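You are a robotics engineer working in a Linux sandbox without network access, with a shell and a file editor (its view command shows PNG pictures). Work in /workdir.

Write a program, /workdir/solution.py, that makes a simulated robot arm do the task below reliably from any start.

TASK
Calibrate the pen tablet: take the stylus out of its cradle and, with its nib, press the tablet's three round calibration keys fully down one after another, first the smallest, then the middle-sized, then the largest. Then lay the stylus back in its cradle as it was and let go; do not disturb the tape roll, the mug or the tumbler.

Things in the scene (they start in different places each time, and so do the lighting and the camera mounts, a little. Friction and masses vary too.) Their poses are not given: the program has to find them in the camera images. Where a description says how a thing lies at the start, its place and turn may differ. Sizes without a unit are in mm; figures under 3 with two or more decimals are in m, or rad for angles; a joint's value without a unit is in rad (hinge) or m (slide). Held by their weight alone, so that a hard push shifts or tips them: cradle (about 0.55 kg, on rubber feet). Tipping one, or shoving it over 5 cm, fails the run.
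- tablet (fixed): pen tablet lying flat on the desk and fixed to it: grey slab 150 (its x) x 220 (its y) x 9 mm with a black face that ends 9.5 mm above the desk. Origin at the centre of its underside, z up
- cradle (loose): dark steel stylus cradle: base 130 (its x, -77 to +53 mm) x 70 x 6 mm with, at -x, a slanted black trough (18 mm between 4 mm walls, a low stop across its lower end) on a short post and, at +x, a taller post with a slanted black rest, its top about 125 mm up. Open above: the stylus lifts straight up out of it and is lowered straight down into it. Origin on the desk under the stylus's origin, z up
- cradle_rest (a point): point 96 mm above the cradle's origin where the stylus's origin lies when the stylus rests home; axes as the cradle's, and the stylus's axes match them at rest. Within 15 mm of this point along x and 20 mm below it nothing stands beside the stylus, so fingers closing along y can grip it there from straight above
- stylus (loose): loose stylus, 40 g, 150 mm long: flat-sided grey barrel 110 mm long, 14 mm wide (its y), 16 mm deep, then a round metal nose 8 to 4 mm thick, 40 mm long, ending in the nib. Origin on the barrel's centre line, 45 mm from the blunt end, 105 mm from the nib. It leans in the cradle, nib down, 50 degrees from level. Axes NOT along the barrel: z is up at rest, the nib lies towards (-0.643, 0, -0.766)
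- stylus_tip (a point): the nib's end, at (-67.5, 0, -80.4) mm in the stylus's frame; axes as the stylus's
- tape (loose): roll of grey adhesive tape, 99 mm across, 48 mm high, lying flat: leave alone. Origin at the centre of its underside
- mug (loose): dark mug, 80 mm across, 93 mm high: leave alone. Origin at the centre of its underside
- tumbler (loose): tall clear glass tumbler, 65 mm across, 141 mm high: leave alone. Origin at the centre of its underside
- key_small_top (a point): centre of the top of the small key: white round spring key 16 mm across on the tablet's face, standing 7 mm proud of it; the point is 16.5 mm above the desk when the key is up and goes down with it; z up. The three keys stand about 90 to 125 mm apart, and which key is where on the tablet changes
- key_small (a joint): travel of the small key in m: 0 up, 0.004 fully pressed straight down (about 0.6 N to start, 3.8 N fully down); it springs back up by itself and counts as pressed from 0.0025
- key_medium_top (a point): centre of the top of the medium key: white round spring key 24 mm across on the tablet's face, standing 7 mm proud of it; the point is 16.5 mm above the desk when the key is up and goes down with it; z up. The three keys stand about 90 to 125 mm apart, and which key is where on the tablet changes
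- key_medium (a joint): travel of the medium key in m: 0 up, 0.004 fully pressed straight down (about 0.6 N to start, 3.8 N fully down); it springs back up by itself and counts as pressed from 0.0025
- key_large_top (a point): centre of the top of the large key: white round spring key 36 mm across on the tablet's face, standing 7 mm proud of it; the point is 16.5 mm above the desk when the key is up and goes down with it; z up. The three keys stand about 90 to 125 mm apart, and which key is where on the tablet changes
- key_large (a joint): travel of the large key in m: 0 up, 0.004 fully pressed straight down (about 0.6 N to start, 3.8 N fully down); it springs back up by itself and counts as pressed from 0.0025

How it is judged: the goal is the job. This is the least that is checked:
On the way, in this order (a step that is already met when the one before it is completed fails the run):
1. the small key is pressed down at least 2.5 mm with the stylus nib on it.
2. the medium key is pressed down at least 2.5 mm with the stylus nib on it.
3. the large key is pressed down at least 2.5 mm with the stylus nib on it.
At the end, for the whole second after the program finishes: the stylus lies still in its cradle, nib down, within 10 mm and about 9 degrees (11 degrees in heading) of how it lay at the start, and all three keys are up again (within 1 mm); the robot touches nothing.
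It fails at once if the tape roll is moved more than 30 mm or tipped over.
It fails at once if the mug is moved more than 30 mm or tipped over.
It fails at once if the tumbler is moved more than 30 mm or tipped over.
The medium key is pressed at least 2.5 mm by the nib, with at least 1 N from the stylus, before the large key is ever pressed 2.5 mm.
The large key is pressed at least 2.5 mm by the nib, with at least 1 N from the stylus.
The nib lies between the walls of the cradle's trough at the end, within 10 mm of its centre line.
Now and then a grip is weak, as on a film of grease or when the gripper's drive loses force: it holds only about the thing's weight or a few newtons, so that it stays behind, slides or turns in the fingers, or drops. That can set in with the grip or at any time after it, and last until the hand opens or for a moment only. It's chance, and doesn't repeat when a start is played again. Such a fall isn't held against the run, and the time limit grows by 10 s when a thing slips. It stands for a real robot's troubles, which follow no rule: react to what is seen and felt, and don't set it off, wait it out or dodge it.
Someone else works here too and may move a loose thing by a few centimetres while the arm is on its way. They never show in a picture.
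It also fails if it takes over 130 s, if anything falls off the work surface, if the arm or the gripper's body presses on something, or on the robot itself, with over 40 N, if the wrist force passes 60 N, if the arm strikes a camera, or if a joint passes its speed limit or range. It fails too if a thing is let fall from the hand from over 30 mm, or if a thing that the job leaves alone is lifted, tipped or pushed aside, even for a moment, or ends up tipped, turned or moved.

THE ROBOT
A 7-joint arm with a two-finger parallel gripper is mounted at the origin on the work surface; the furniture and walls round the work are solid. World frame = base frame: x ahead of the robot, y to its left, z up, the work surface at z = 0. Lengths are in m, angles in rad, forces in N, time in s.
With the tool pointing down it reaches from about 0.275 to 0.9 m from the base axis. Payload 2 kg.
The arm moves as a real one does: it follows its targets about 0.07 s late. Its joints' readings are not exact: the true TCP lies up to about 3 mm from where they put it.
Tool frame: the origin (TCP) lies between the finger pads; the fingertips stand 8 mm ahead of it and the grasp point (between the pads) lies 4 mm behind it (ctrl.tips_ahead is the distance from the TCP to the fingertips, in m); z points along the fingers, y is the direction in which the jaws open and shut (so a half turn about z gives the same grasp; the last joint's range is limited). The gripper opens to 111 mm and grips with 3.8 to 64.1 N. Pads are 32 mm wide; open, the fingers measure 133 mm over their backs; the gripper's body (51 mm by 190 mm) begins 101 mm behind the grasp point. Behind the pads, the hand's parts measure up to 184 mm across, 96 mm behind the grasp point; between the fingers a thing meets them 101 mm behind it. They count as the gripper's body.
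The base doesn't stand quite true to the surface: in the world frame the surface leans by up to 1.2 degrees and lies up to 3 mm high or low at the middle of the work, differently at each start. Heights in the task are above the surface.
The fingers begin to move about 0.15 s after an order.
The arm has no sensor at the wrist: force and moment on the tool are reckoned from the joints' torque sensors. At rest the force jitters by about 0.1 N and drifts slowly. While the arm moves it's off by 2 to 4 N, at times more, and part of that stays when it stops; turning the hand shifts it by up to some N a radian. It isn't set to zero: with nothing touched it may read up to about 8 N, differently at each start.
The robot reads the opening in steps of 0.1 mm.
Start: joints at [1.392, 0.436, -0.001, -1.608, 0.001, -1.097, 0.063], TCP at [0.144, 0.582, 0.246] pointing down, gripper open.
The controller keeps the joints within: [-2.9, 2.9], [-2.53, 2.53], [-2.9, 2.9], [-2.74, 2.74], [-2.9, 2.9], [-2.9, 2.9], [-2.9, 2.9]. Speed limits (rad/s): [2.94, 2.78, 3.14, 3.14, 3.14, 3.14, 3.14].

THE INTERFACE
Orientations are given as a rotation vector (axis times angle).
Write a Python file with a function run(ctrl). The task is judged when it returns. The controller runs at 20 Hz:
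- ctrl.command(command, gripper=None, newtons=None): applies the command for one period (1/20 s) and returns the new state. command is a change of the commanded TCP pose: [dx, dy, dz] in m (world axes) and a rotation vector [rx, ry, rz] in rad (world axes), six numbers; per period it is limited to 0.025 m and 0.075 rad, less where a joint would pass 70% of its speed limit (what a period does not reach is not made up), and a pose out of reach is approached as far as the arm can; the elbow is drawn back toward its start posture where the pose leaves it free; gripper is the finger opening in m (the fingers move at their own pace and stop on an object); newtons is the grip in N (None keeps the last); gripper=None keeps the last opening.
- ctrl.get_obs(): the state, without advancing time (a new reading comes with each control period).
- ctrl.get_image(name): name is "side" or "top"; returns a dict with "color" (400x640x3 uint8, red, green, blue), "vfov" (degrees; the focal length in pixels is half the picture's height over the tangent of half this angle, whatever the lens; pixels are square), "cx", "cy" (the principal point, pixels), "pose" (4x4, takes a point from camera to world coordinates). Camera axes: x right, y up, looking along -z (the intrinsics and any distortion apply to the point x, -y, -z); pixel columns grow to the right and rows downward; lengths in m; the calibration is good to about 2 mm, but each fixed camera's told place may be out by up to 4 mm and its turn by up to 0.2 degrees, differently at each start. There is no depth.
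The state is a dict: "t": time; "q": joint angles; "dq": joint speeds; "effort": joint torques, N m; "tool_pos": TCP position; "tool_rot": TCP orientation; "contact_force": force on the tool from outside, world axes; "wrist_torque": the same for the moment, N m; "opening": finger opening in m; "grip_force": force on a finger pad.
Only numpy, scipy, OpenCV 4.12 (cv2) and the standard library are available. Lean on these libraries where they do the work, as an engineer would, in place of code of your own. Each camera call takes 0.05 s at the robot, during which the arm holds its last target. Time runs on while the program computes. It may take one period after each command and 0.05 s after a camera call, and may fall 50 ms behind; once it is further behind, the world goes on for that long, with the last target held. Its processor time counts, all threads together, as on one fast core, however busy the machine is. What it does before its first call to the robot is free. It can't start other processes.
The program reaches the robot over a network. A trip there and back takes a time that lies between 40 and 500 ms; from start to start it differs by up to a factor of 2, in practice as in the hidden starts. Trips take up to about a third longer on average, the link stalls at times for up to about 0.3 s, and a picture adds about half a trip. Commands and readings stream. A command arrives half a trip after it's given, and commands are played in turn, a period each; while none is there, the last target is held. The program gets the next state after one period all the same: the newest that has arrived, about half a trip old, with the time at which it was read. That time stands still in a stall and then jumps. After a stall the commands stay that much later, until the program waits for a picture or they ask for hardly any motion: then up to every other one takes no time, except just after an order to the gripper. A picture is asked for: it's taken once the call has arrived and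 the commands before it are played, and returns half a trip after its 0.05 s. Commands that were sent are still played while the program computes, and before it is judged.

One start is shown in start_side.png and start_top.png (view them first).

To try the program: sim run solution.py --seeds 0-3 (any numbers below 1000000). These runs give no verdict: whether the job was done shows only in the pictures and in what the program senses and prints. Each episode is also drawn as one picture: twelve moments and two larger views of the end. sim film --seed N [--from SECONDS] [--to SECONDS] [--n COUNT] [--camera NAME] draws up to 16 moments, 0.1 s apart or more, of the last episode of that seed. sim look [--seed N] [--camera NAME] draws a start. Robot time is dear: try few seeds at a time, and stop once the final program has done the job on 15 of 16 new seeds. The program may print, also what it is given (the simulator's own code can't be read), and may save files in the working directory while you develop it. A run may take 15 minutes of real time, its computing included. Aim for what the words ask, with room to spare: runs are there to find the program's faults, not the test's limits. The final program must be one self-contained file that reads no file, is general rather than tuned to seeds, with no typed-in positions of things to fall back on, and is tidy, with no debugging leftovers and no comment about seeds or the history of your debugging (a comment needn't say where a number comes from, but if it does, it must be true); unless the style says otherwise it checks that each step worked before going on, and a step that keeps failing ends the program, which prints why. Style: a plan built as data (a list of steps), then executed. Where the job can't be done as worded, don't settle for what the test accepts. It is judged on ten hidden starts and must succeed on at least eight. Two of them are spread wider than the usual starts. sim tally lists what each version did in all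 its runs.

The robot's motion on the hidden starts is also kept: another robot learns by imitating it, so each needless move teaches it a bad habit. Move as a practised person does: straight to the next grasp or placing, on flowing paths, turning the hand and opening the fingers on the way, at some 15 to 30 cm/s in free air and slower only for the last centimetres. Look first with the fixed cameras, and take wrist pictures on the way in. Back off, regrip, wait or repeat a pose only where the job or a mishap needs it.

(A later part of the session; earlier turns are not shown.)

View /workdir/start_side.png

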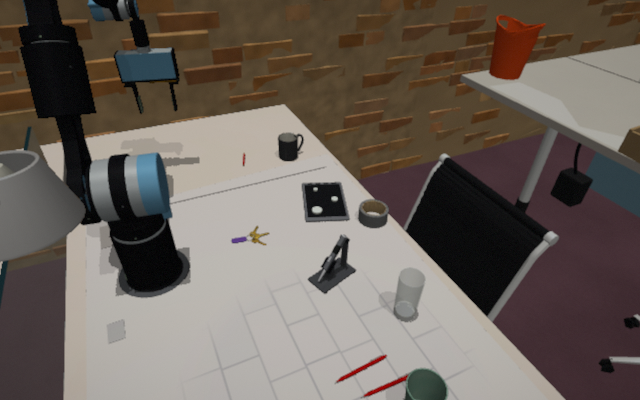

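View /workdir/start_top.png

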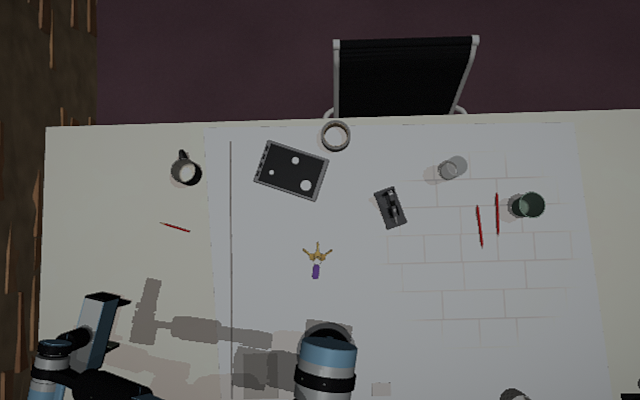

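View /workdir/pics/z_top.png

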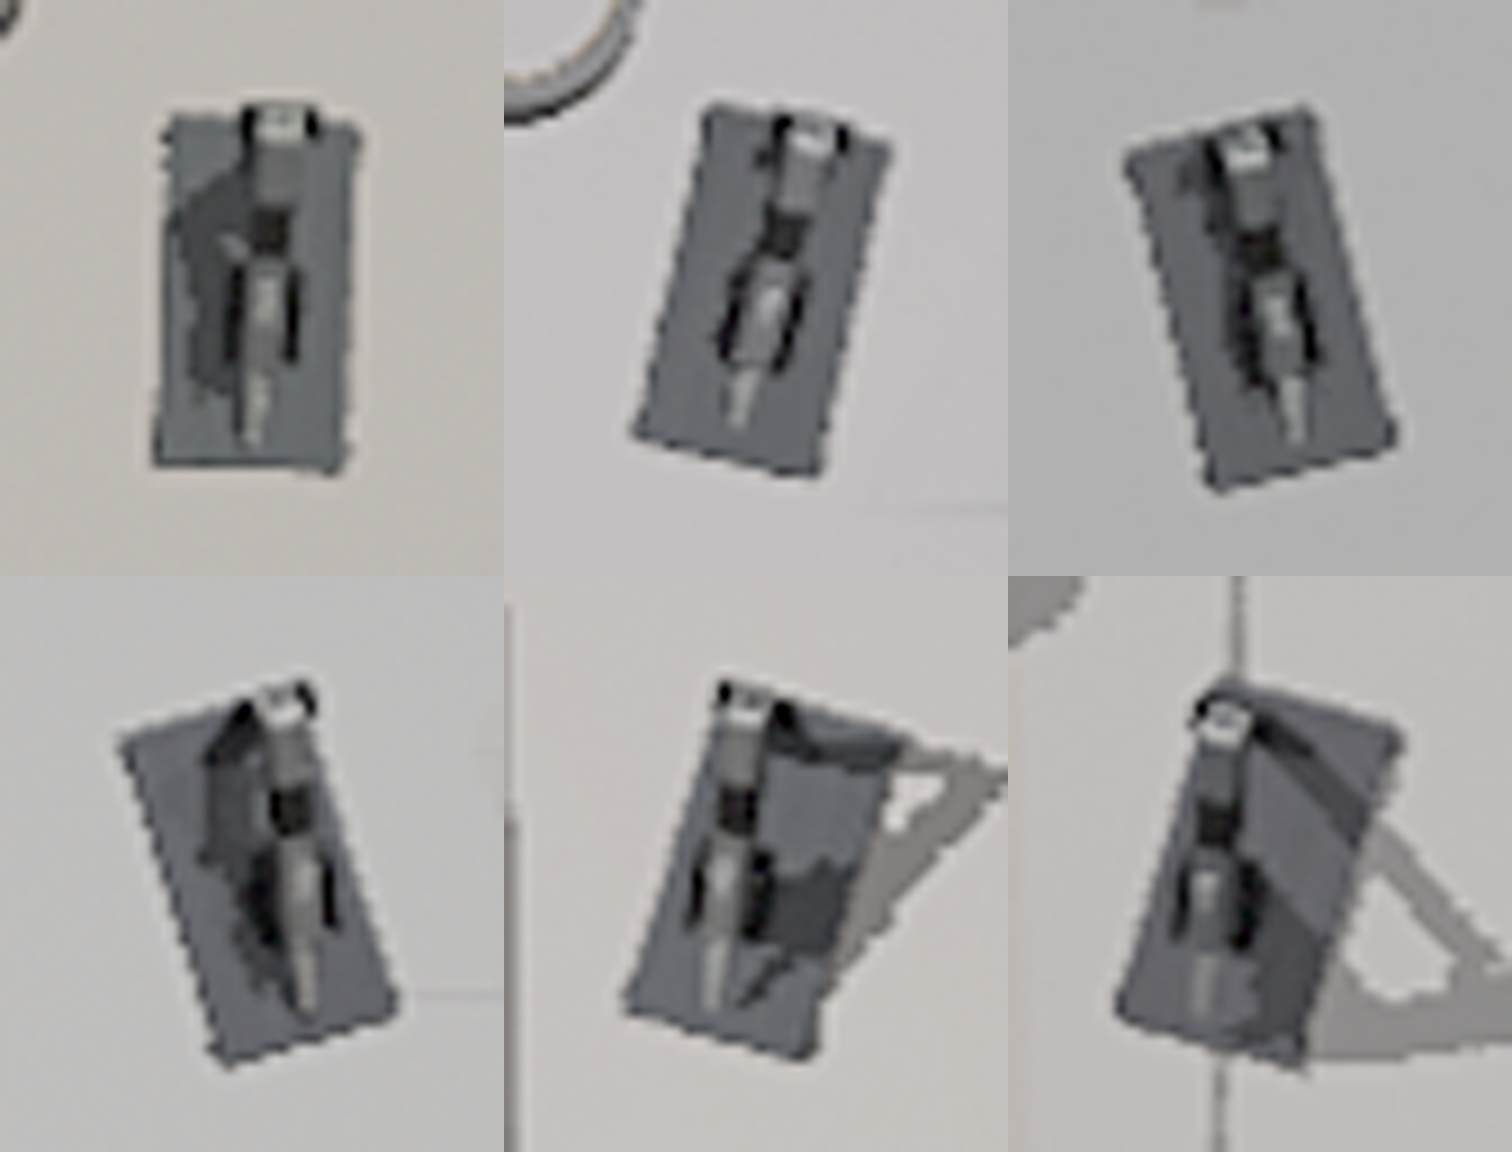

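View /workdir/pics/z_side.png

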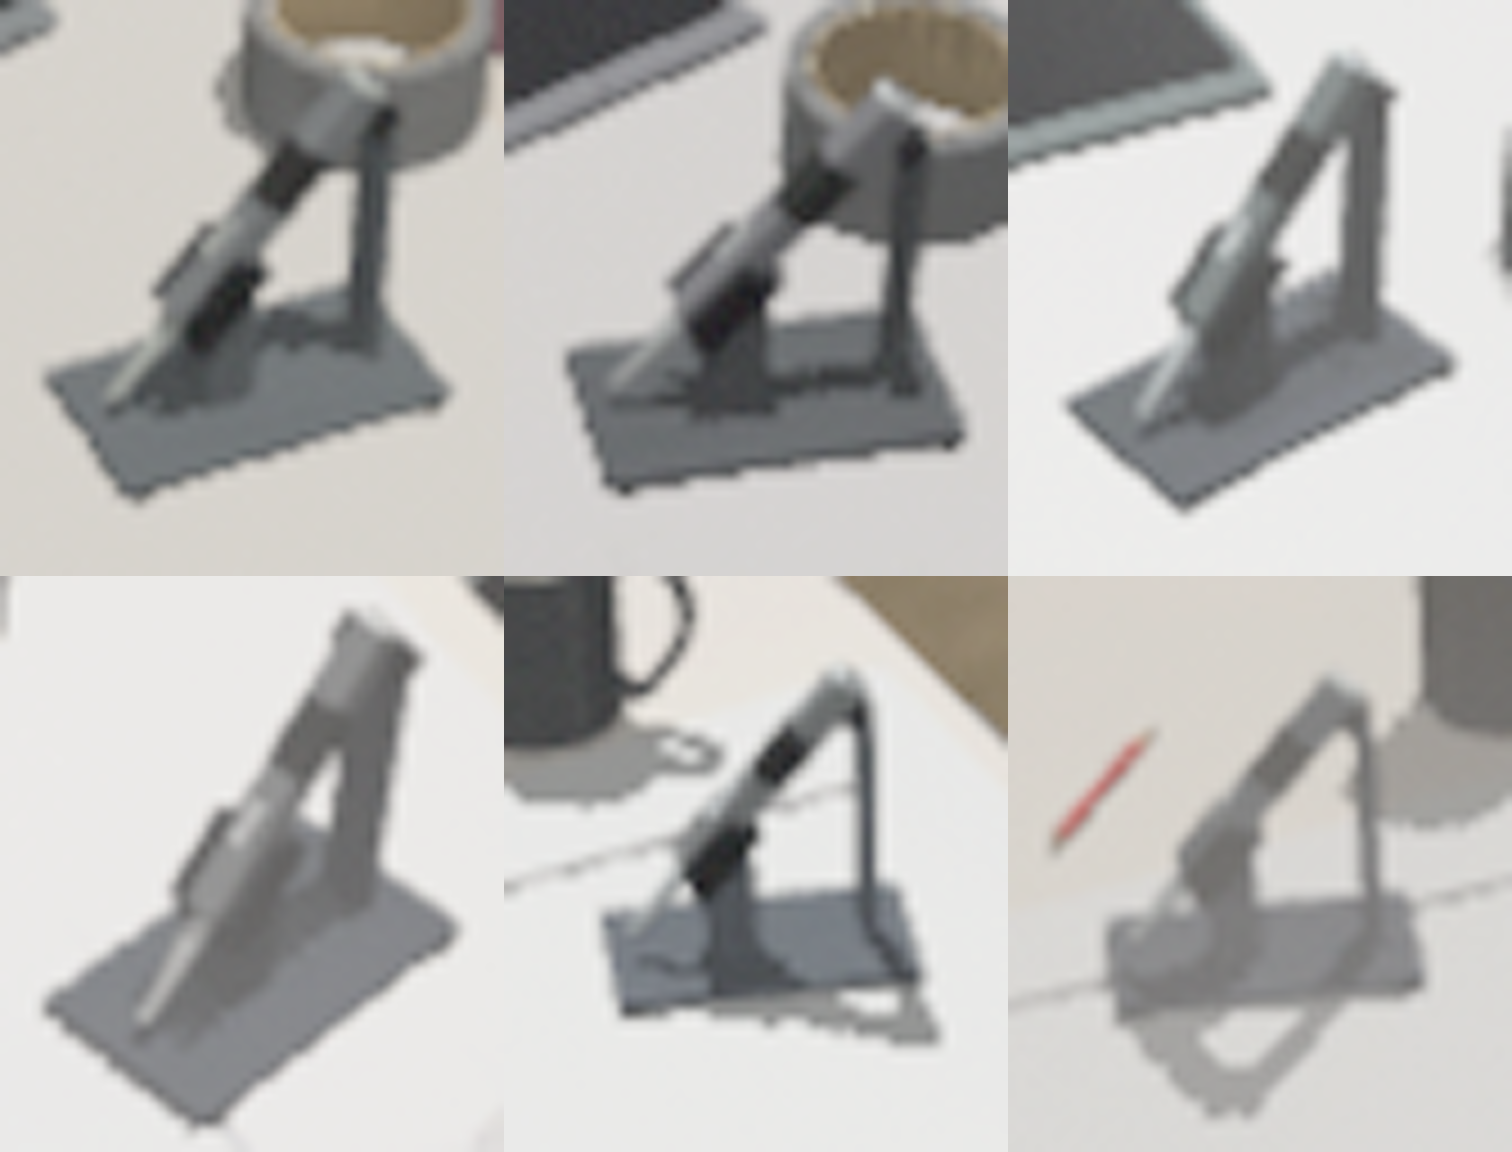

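```bash
cd /workdir; cat > vis.py <<'E'
import itertools
import cv2
import numpy as np
from scipy import ndimage
from scipy.optimize import least_squares
from scipy.spatial.transform import Rotation

MM = 1e-3
LEAN = np.radians(50)

def pose(xyz=(0, 0, 0), rotvec=(0, 0, 0)):
    T = np.eye(4)
    T[:3, :3] = cv2.Rodrigues(np.array(rotvec, float))[0]
    T[:3, 3] = xyz
    return T
def apply(T, p): return np.asarray(p) @ T[:3, :3].T + T[:3, 3]
inv=np.linalg.inv
def box(x, y, z): return np.array(list(itertools.product(x, y, z))) * MM
def cylinder(r, z, n=16):
    a = np.linspace(0, 2*np.pi, n, endpoint=False)
    return np.array([(r*np.cos(t), r*np.sin(t), h) for h in z for t in a]) * MM
BARREL = pose(rotvec=(0, -LEAN, 0))
STYLUS = [apply(BARREL, box((-65, 45), (-7, 7), (-8, 8)))]
def cradle_parts(p=(34,41,10,116,-40,-20,10,45,-66,-30,-12,6,35,47,12,-12)):
    return [box((-77, 53), (-35, 35), (0, 6)), box(p[0:2], (-p[2], p[2]), (6, p[3])), box(p[4:6], (-p[6], p[6]), (6, p[7])),
          apply(BARREL, box(p[8:10], (-13, 13), p[10:12])) + (0, 0, .096),
          apply(BARREL, box(p[12:14], (-p[14], p[14]), (p[15], -8))) + (0, 0, .096)]
CRADLE=cradle_parts()
LOADED = CRADLE + [p + (0, 0, .096) for p in STYLUS]
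TABLET = [box((-75, 75), (-110, 110), (0, 9))]

class View:
    def __init__(s, name, im):
        s.name=name; s.color=im['color']
        s.grey = im['color'].astype(np.float32).mean(axis=2)
        s.f = s.grey.shape[0] / 2 / np.tan(np.radians(im['vfov']) / 2)
        s.c = np.array([im['cx'], im['cy']]); s.told = np.array(im['pose']); s.pose=s.told
    def project(s, p, camera=None):
        T = s.pose if camera is None else camera
        q = (p - T[:3, 3]) @ T[:3, :3]
        return s.c + s.f * q[..., :2] / q[..., 2:] * (-1, 1)
    def on_plane(s, uv, z):
        uv = (np.asarray(uv, float) - s.c) / s.f
        d = np.stack([uv[..., 0], -uv[..., 1], -np.ones(uv.shape[:-1])], -1) @ s.pose[:3, :3].T
        return s.pose[:3, 3] + d * ((z - s.pose[2, 3]) / d[..., 2:])
    def sample(s, uv, order=1):
        return ndimage.map_coordinates(s.grey, [uv[..., 1], uv[..., 0]], order=1, mode='nearest')

def outline(view, parts, screens=(), spacing=1.5):
    hulls=[]
    for part in [*parts,*screens]:
        uv = view.project(part)
        i = cv2.convexHull(uv.astype(np.float32), returnPoints=False)[:, 0]
        e = np.roll(uv[i], -1, 0) - uv[i]
        L = np.linalg.norm(e, axis=1)+1e-9
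        hulls.append((part[i], uv[i], e[:, ::-1] * (1, -1) / L[:, None], L))
    P,N,O=[],[],[]
    for k,(c,uv,n,L) in enumerate(hulls[:len(parts)]):
        ends=np.cumsum(L); s=np.arange(spacing/2,ends[-1],spacing)
        j=np.searchsorted(ends,s); t=1-(ends[j]-s)/L[j]
        P.append(c[j]+t[:,None]*(np.roll(c,-1,0)[j]-c[j])); N.append(n[j]); O.append(np.full(len(j),k))
    P,N,O=map(np.concatenate,(P,N,O))
    uv=view.project(P); keep=np.ones(len(P),bool)
    for k,(_,c,n,_) in enumerate(hulls):
        for d in (0.3,2.0):
            keep &= (O==k)|(((uv+d*N)@n.T-(c*n).sum(1)).max(1)>(0 if k<len(parts) else 1.5))
    return P[keep],N[keep]

def find_edges(view, uv, N, reach, signed=True):
    s=np.arange(-reach,reach+.01,.25)
    line=uv[:,None]+s[None,:,None]*N[:,None]
    g=view.sample(line+.7*N[:,None])-view.sample(line-.7*N[:,None])
    if not signed: g=abs(g)
    g=ndimage.gaussian_filter1d(g,1.5,axis=1,mode='nearest')
    j=g.argmax(1); r=np.arange(len(j)); ok=(j>0)&(j<len(s)-1)&(g[r,j]>12)
    j=np.clip(j,1,len(s)-2); a,b,c=g[r,j-1],g[r,j],g[r,j+1]
    off=s[j]+.25*np.clip(.5*(a-c)/np.minimum(a-2*b+c,-1e-6),-1,1)
    return uv+off[:,None]*N, ok

def contrast(view, P, N):
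    uv=view.project(P)
    a,b=view.sample(uv+1.5*N),view.sample(uv-1.5*N)
    return np.clip((a-b)/(a+b+10),-.1,.3).mean(-1)/.3

def fit(views, parts, place, x0, sigma, screens=(), reaches=(3,2,1.25), signed=True):
    x=np.array(x0,float)
    for reach in reaches:
        T=place(x); S=[]; tot=0
        for v in views:
            P,N=outline(v,[apply(T,p) for p in parts],screens)
            m,ok=find_edges(v,v.project(P),N,reach,signed); tot+=len(P)
            S.append((v,apply(inv(T),P[ok]),N[ok],m[ok]))
        def res(x):
            T=place(x)
            return np.concatenate([((v.project(apply(T,P))-m)*N).sum(1) for v,P,N,m in S]+[.4*(x-x0)/sigma])
        r=least_squares(res,x,loss='cauchy',f_scale=.5,x_scale=sigma,max_nfev=6); x=r.x
    return x,(abs(r.fun[:-len(x)])<.7).sum()/max(tot,1),S

def find_keys(top):
    g=top.grey
    ground=cv2.morphologyEx(g,cv2.MORPH_OPEN,cv2.getStructuringElement(cv2.MORPH_ELLIPSE,(17,17)))
    peak=cv2.dilate(g,np.ones((5,5)))
    n,lab,st,cen=cv2.connectedComponentsWithStats(((g>(ground+peak)/2)&(peak>1.35*ground+15)).astype(np.uint8))
    a=np.linspace(0,2*np.pi,24,endpoint=False); ring=np.c_[np.cos(a),np.sin(a)]
    C=[]
    for i in range(1,n):
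        w,h,area=st[i,2:]
        r=np.sqrt(area/np.pi)
        if not 1.5<r<9 or max(w,h)>2*r+2.5: continue
        if top.sample(cen[i]+(r+2)*ring).max()>.75*top.sample(cen[i][None])[0]: continue
        p=top.on_plane(cen[i],.0165)
        C.append((2*r*(top.pose[:3,3]-p)@top.pose[:3,2]/top.f,p))
    C.sort(key=lambda c:c[0]); best=None
    for t in itertools.combinations(C,3):
        d=[np.linalg.norm(a[1]-b[1]) for a,b in itertools.combinations(t,2)]
        e=abs(np.array([c[0] for c in t])-(.016,.024,.036)).max()
        if min(d)>.06 and max(d)<.16 and e<.006 and (best is None or e<best[0]): best=(e,t)
    return best,len(C)

def rect_candidates(top,size,count,step=.003):
    xs=np.arange(.15,.95,step); ys=np.arange(-.65,.65,step)
    G=np.stack(np.meshgrid(xs,ys,[.006],indexing='ij'),-1)[:,:,0]
    flat=np.log(cv2.remap(top.grey,top.project(G).astype(np.float32),None,cv2.INTER_LINEAR,borderMode=cv2.BORDER_REPLICATE)+10)
    flat=cv2.GaussianBlur(flat,(0,0),1.2)
    gx,gy=np.gradient(flat)
    best=np.full(flat.shape,-1.,np.float32); head=np.zeros(flat.shape)
    pad=int(np.hypot(*size)/2/step)+2; H,W=flat.shape
    gx,gy=np.pad(gx,pad),np.pad(gy,pad)
    for th in np.radians(np.arange(-90,90,6)):
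        ax=np.array([[np.cos(th),np.sin(th)],[-np.sin(th),np.cos(th)]],np.float32); sides=[]
        for k in (0,1):
            g=np.clip(gx*ax[k,0]+gy*ax[k,1],-.1,.1)
            for sg in (1,-1):
                o=np.rint((sg*ax[k]*size[k]/2+np.linspace(-.42,.42,6)[:,None]*ax[1-k]*size[1-k])/step).astype(int)+pad
                sides.append(sg*sum(g[i:i+H,j:j+W] for i,j in o))
        sc=sum(sides)/2.4
        head[sc>best]=th; best=np.maximum(best,sc)
    out=[]
    for _ in range(count):
        i,j=np.unravel_index(best.argmax(),best.shape)
        out.append((xs[i],ys[j],head[i,j],best[i,j])); best[max(i-8,0):i+9,max(j-8,0):j+9]=-1
    return out
def flat(x): return pose((x[0],x[1],x[3] if len(x)>3 else 0),(0,0,x[2]))
def draw(v,parts,screens=(),half=40,k=7,centre=None,cam=None):
    P,N=outline(v,parts,screens); uv=v.project(P)
    c=(uv.mean(0) if centre is None else v.project(centre)).astype(int)
    im=np.pad(v.color,((200,200),(200,200),(0,0)))[c[1]-half+200:c[1]+half+200,c[0]-half+200:c[0]+half+200,::-1]
    im=cv2.resize((255*(im/255.)**.6).astype(np.uint8),None,fx=k,fy=k,interpolation=cv2.INTER_CUBIC)
    for p in (uv-c+half+.5)*k-.5: cv2.circle(im,tuple(np.rint(p).astype(int)),1,(0,0,255),-1)
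    return im
def sheet(t,n,name):
    t=t+[t[0]*0]*(-len(t)%n); cv2.imwrite('pics/'+name,np.vstack([np.hstack(t[i:i+n]) for i in range(0,len(t),n)]))
def first(V):
    R=[]
    for x,y,th,s in rect_candidates(V[0],(.13,.07),2):
        for t in (th,th+np.pi):
            R.append(fit(V,LOADED,flat,[x+.012*np.cos(t),y+.012*np.sin(t),t,0],np.array([.01,.01,.1,.01]))[:2]+(s,))
    R.sort(key=lambda r:-r[1]); return R
E
cat > t1.py <<'E'
from vis import *
import pickle,time
np.set_printoptions(precision=4,suppress=True,linewidth=160)
t=[];X=[]
for i in range(12):
    d=pickle.load(open(f'data/seed{i}.pkl','rb')); V=[View(n,d[n]) for n in ('top','side')]
    t0=time.time(); (e,k),n=find_keys(V[0]); R=first(V)
    print(i,n,np.array([c[0] for c in k]),R[0][0],np.array([r[1:] for r in R]).ravel(),round(time.time()-t0,2))
    X.append(R[0][0])
    t+=[draw(v,[apply(flat(R[0][0]),p) for p in LOADED],half=32,k=6) for v in V[1:]]
sheet(t,4,'o.png'); np.save('data/X.npy',X)
E
python3 t1.py
```

View /workdir/pics/o.png

```text
0 4 [0.0164 0.0242 0.037 ] [0.4917 0.2149 0.1515 0.0046] [0.5962 1.     0.5528 1.     0.3814 0.76   0.3487 0.76  ] 0.11
1 5 [0.0165 0.0249 0.0365] [ 0.5938 -0.0962 -0.0664 -0.0108] [0.5747 1.     0.4834 1.     0.3692 0.7558 0.3254 0.7558] 0.1
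2 8 [0.0166 0.0239 0.0368] [ 0.6112  0.2075 -0.3115  0.0075] [0.6081 0.9927 0.493  0.9927 0.3319 0.7864 0.2851 0.7864] 0.11
3 7 [0.0158 0.0238 0.0362] [ 0.5556 -0.1474 -0.2329 -0.0017] [0.738  1.     0.5804 1.     0.4667 0.8071 0.4524 0.8071] 0.1
4 5 [0.0152 0.0241 0.0361] [ 0.5605  0.2149 -0.2387  0.0004] [0.8271 1.     0.564  1.     0.3067 0.7894 0.2146 0.7894] 0.1
5 5 [0.0166 0.0237 0.0361] [ 0.5201 -0.0633 -0.3216  0.0003] [0.7974 1.     0.6089 1.     0.3901 0.8365 0.2919 0.8365] 0.1
6 6 [0.0164 0.0238 0.0355] [ 0.5048  0.2593 -0.1238  0.0089] [0.784  1.     0.5613 1.     0.4663 0.7914 0.2694 0.7914] 0.1
7 7 [0.0155 0.0248 0.0364] [ 0.5191 -0.045   0.2349  0.0021] [0.7163 1.     0.5714 1.     0.3317 0.838  0.2963 0.838 ] 0.1
8 6 [0.0162 0.0237 0.0363] [ 0.5928  0.2692 -0.0927 -0.0085] [0.7477 0.9977 0.5622 0.9977 0.5102 0.7617 0.401  0.7617] 0.1
9 7 [0.0155 0.0242 0.0355] [ 0.6102 -0.2759  0.295   0.007 ] [0.6135 0.9722 0.5707 0.9722 0.3381 0.7957 0.3318 0.7957] 0.1
10 6 [0.0159 0.0248 0.0364] [0.5759 0.095  0.2364 0.0052] [0.7895 0.9994 0.5859 0.9994 0.3378 0.7682 0.3004 0.7682] 0.1
11 4 [0.0167 0.0245 0.0375] [ 0.467   0.2882 -0.2653  0.0001] [0.7421 1.     0.4747 1.     0.3364 0.7807 0.209  0.7807] 0.11
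```

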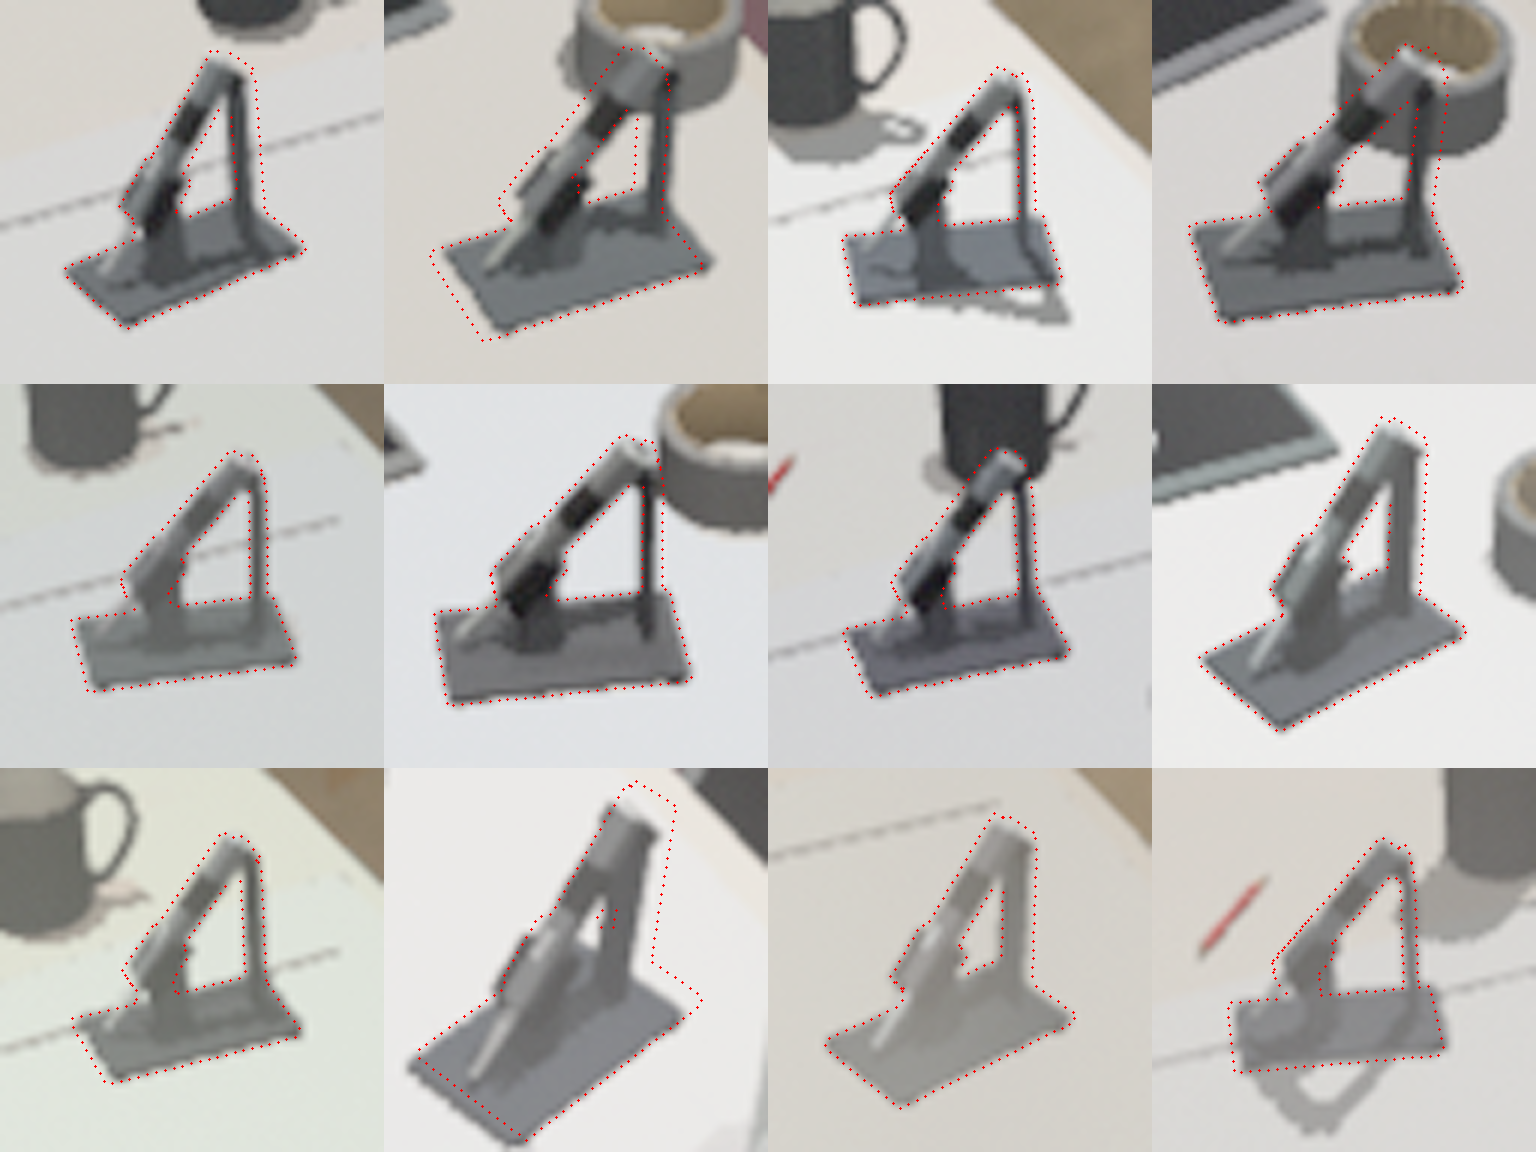

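```bash
cd /workdir; cat >> vis.py <<'E'
def best_shift(v,parts,span,screens=()):
    P,N=outline(v,parts,screens,2.); r=np.arange(-span,span+1.)
    S=np.stack(np.meshgrid(r,r),-1).reshape(-1,1,2); uv=v.project(P)+S
    a,b=v.sample(uv+1.2*N),v.sample(uv-1.2*N)
    return S[np.clip((a-b)/(a+b+10),-.1,.3).mean(-1).argmax(),0]
E
cat > t2.py <<'E'
from vis import *
import pickle
np.set_printoptions(precision=2,suppress=True,linewidth=160)
X=np.load('data/X.npy'); VV=[]
for i in range(12):
    d=pickle.load(open(f'data/seed{i}.pkl','rb')); V=[View(n,d[n]) for n in ('top','side')]
    X[i,:3]=fit(V[:1],LOADED,flat,X[i,:3],np.array([.01,.01,.1]))[0];X[i,3]=0
    V[1].c=V[1].c+best_shift(V[1],[apply(flat(X[i]),p) for p in LOADED],8);VV.append(V)
p0=np.array((34,41,10,116,-40,-20,10,45,-66,-30,-12,6,35,47,12,-12, -77,53,35,0,6, 0,0,0.)); p=p0.copy()
def parts(p):
    c=cradle_parts(p); c[0]=box(p[16:18],(-p[18],p[18]),p[19:21])
    return c+[STYLUS[0]+(0,0,.096)+BARREL[:3,:3]@(p[21]*MM,0,p[22]*MM)]
Z=np.c_[X[:,:3],np.zeros((12,2))]
from scipy.optimize import nnls
for it in range(5):
    O=[]
    for i,V in enumerate(VV):
        for k,v in enumerate(V):
            W=[apply(flat(Z[i,:3]),q) for q in parts(p)]; P,N=outline(v,W,spacing=1)
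            m,ok=find_edges(v,v.project(P)+k*Z[i,3:],N,2 if it<3 else 1.25); P,N,m=P[ok],N[ok],m[ok]
            A=np.concatenate(W); pr=np.array([(a,b) for a in range(len(A)) for b in range(a) if a//8==b//8 and bin((a^b)).count('1')==1])
            e=A[pr[:,1]]-A[pr[:,0]]; t=np.clip(((P[:,None]-A[pr[:,0]])*e).sum(2)/(e*e).sum(1),0,1)
            j=np.linalg.norm(A[pr[:,0]]+t[...,None]*e-P[:,None],axis=2).argmin(1)
            O.append((i,k,v,pr[j],t[np.arange(len(j)),j][:,None],N,m))
    def res(x):
        p=x[:len(p0)];Z=x[len(p0):].reshape(12,5);A=np.concatenate(parts(p))
        return np.concatenate([((v.project(apply(flat(Z[i,:3]),A[pr[:,0]]*(1-t)+A[pr[:,1]]*t))+k*Z[i,3:]-m)*N).sum(1)+p[23] for i,k,v,pr,t,N,m in O]+[(p-p0)*.1])
    r=least_squares(res,np.r_[p,Z.ravel()],loss='soft_l1',f_scale=.3,x_scale='jac',max_nfev=10);p=r.x[:len(p0)];Z=r.x[len(p0):].reshape(12,5)
    print(p,np.median(abs(r.fun)))
E
python3 t2.py
cat > ex1.py <<'E'
exec(open('/workdir/vis.py').read())
import pickle
def run(ctrl):
    log=[];pics=[]
    o=ctrl.get_obs(); C=[pose(o['tool_pos'],o['tool_rot'])]
    def step(T,**k):
        o=ctrl.command(np.r_[T[:3,3]-C[0][:3,3],Rotation.from_matrix(T[:3,:3]@C[0][:3,:3].T).as_rotvec()],**k);C[0]=T;log.append((T,o));return o
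    def move(G,**k):
        A=C[0];w=Rotation.from_matrix(G[:3,:3]@A[:3,:3].T).as_rotvec();d=G[:3,3]-A[:3,3]
        n=int(20*max(np.linalg.norm(d)/.2,np.linalg.norm(w)/.7,.6))
        for i in range(1,n+1):
            s=(1-np.cos(np.pi*i/n))/2;T=pose(rotvec=w*s)@A;T[:3,3]=A[:3,3]+d*s;step(T,**k)
        for i in range(12):o=step(G)
        print(o['t'],(o['tool_pos']-G[:3,3]).round(5),o['contact_force'].round(2),o['opening'],o['q'].round(2))
    def snap():
        d={n:ctrl.get_image(n) for n in('top','side')};d['obs']=ctrl.get_obs();pics.append(d);return [View(n,d[n]) for n in('top','side')]
    V=snap();x=first(V)[0][0];x[3]=0
    D=pose(rotvec=(np.pi,0,0))
    move(flat(x)@pose((0,0,.17))@D,gripper=.06);snap()
    move(pose((.5,0,.2),(0,0,.7))@D,gripper=.04);snap()
    move(pose((.5,-.1,.2),(0,0,0))@D,gripper=.06);snap()
    move(pose((.45,-.2,.2),(0,0,-.6))@D,gripper=.014);snap()
    move(pose((.45,-.2,.2),(0,0,1.1))@D,gripper=.08);snap()
    pickle.dump((log,pics),open('/workdir/data/ex1.pkl','wb'))
E
sim run ex1.py --seeds 0
cat > t3.py <<'E'
from vis import *
import pickle
log,pics=pickle.load(open('data/ex1.pkl','rb'));t=[]
for n in('side','top'):
  t=[]
  for d in pics:
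    T=pose(d['obs']['tool_pos'],d['obs']['tool_rot']);w=d['obs']['opening']*500
    H=[box((-25.5,25.5),(-95,95),(-170,-105))]+[box((-16,16),(s*w,s*(w+11)),(-100,8)) for s in(1,-1)]
    t.append(draw(View(n,d[n]),[apply(T,p) for p in H],half=60,k=5))
  sheet(t,3,n+'.png')
E
python3 t3.py
```

View /workdir/pics/side.png

View /workdir/pics/top.png

```text
[ 32.02  40.69   9.34 118.67 -37.62 -11.4    9.69  45.36 -63.95 -28.57 -14.79   6.54  31.03  44.35  14.79 -15.35 -76.54  55.58  36.44   0.35   6.55  -0.15
  -1.56  -0.42] 0.16114533152127933
[ 33.38  41.92   9.36 118.25 -36.51  -9.24   8.23  44.92 -63.43 -28.43 -15.88   4.79  31.35  44.04  15.24 -16.73 -75.08  57.12  36.48  -0.91   5.36  -0.64
  -3.36  -0.43] 0.15745534554027962
[ 33.22  41.83   9.25 118.19 -36.8   -9.21   6.32  46.03 -63.24 -28.31 -15.64   5.12  31.77  44.08  15.39 -16.35 -75.2   57.02  36.48  -0.69   5.56  -0.51
  -3.16  -0.43] 0.16075178337718748
[ 33.86  42.44   9.21 118.52 -36.31  -8.85   7.45  45.99 -63.11 -27.8  -16.11   4.41  31.96  44.47  15.31 -17.   -74.72  57.64  36.47  -0.88   5.2   -0.52
  -3.72  -0.43] 0.16276515893681676
[ 33.86  42.39   9.26 119.06 -36.45  -8.64   6.28  45.17 -63.08 -27.65 -16.14   4.53  32.11  44.8   15.28 -16.83 -74.74  57.62  36.48  -0.73   5.33  -0.41
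  -3.63  -0.43] 0.16029837504953354
seed 0: ran (18.41 s, 0.11 s of it while the program computed)
  peaks (forces smoothed over 0.04 s; joint_speed as a share of its limit): {'wrist_N': 1.26, 'joint_speed': 0.43}
  printed:
    4.1333 [-2.0e-05  1.6e-03  1.9e-04] [ 7.29 -2.58 -5.43] 0.060024 [ 0.67  0.48 -0.26 -1.8   0.15 -0.88  0.2 ]
    6.8333 [-4.00e-05  1.37e-03 -1.60e-04] [ 5.12  1.51 -5.64] 0.040015999999999996 [ 0.18  0.35 -0.13 -1.89  0.06 -0.91 -0.68]
    9.4167 [0.00034 0.00112 0.00023] [ 7.74 -3.98 -5.13] 0.060024 [ 0.07  0.39 -0.24 -1.84  0.12 -0.92 -0.23]
    11.9 [ 0.00052  0.00139 -0.0001 ] [ 7.63 -8.03 -5.49] 0.014029999999999999 [-0.1   0.39 -0.31 -1.87  0.15 -0.91  0.12]
    15.925 [9.0e-05 3.2e-04 7.5e-04] [ 3.49  2.75 -5.87] 0.08003199999999999 [-0.38  0.3   0.04 -1.94 -0.02 -0.9  -1.42]
seed 0 drawn, picture: /workdir/pics/film_13_0.png
1 run
```

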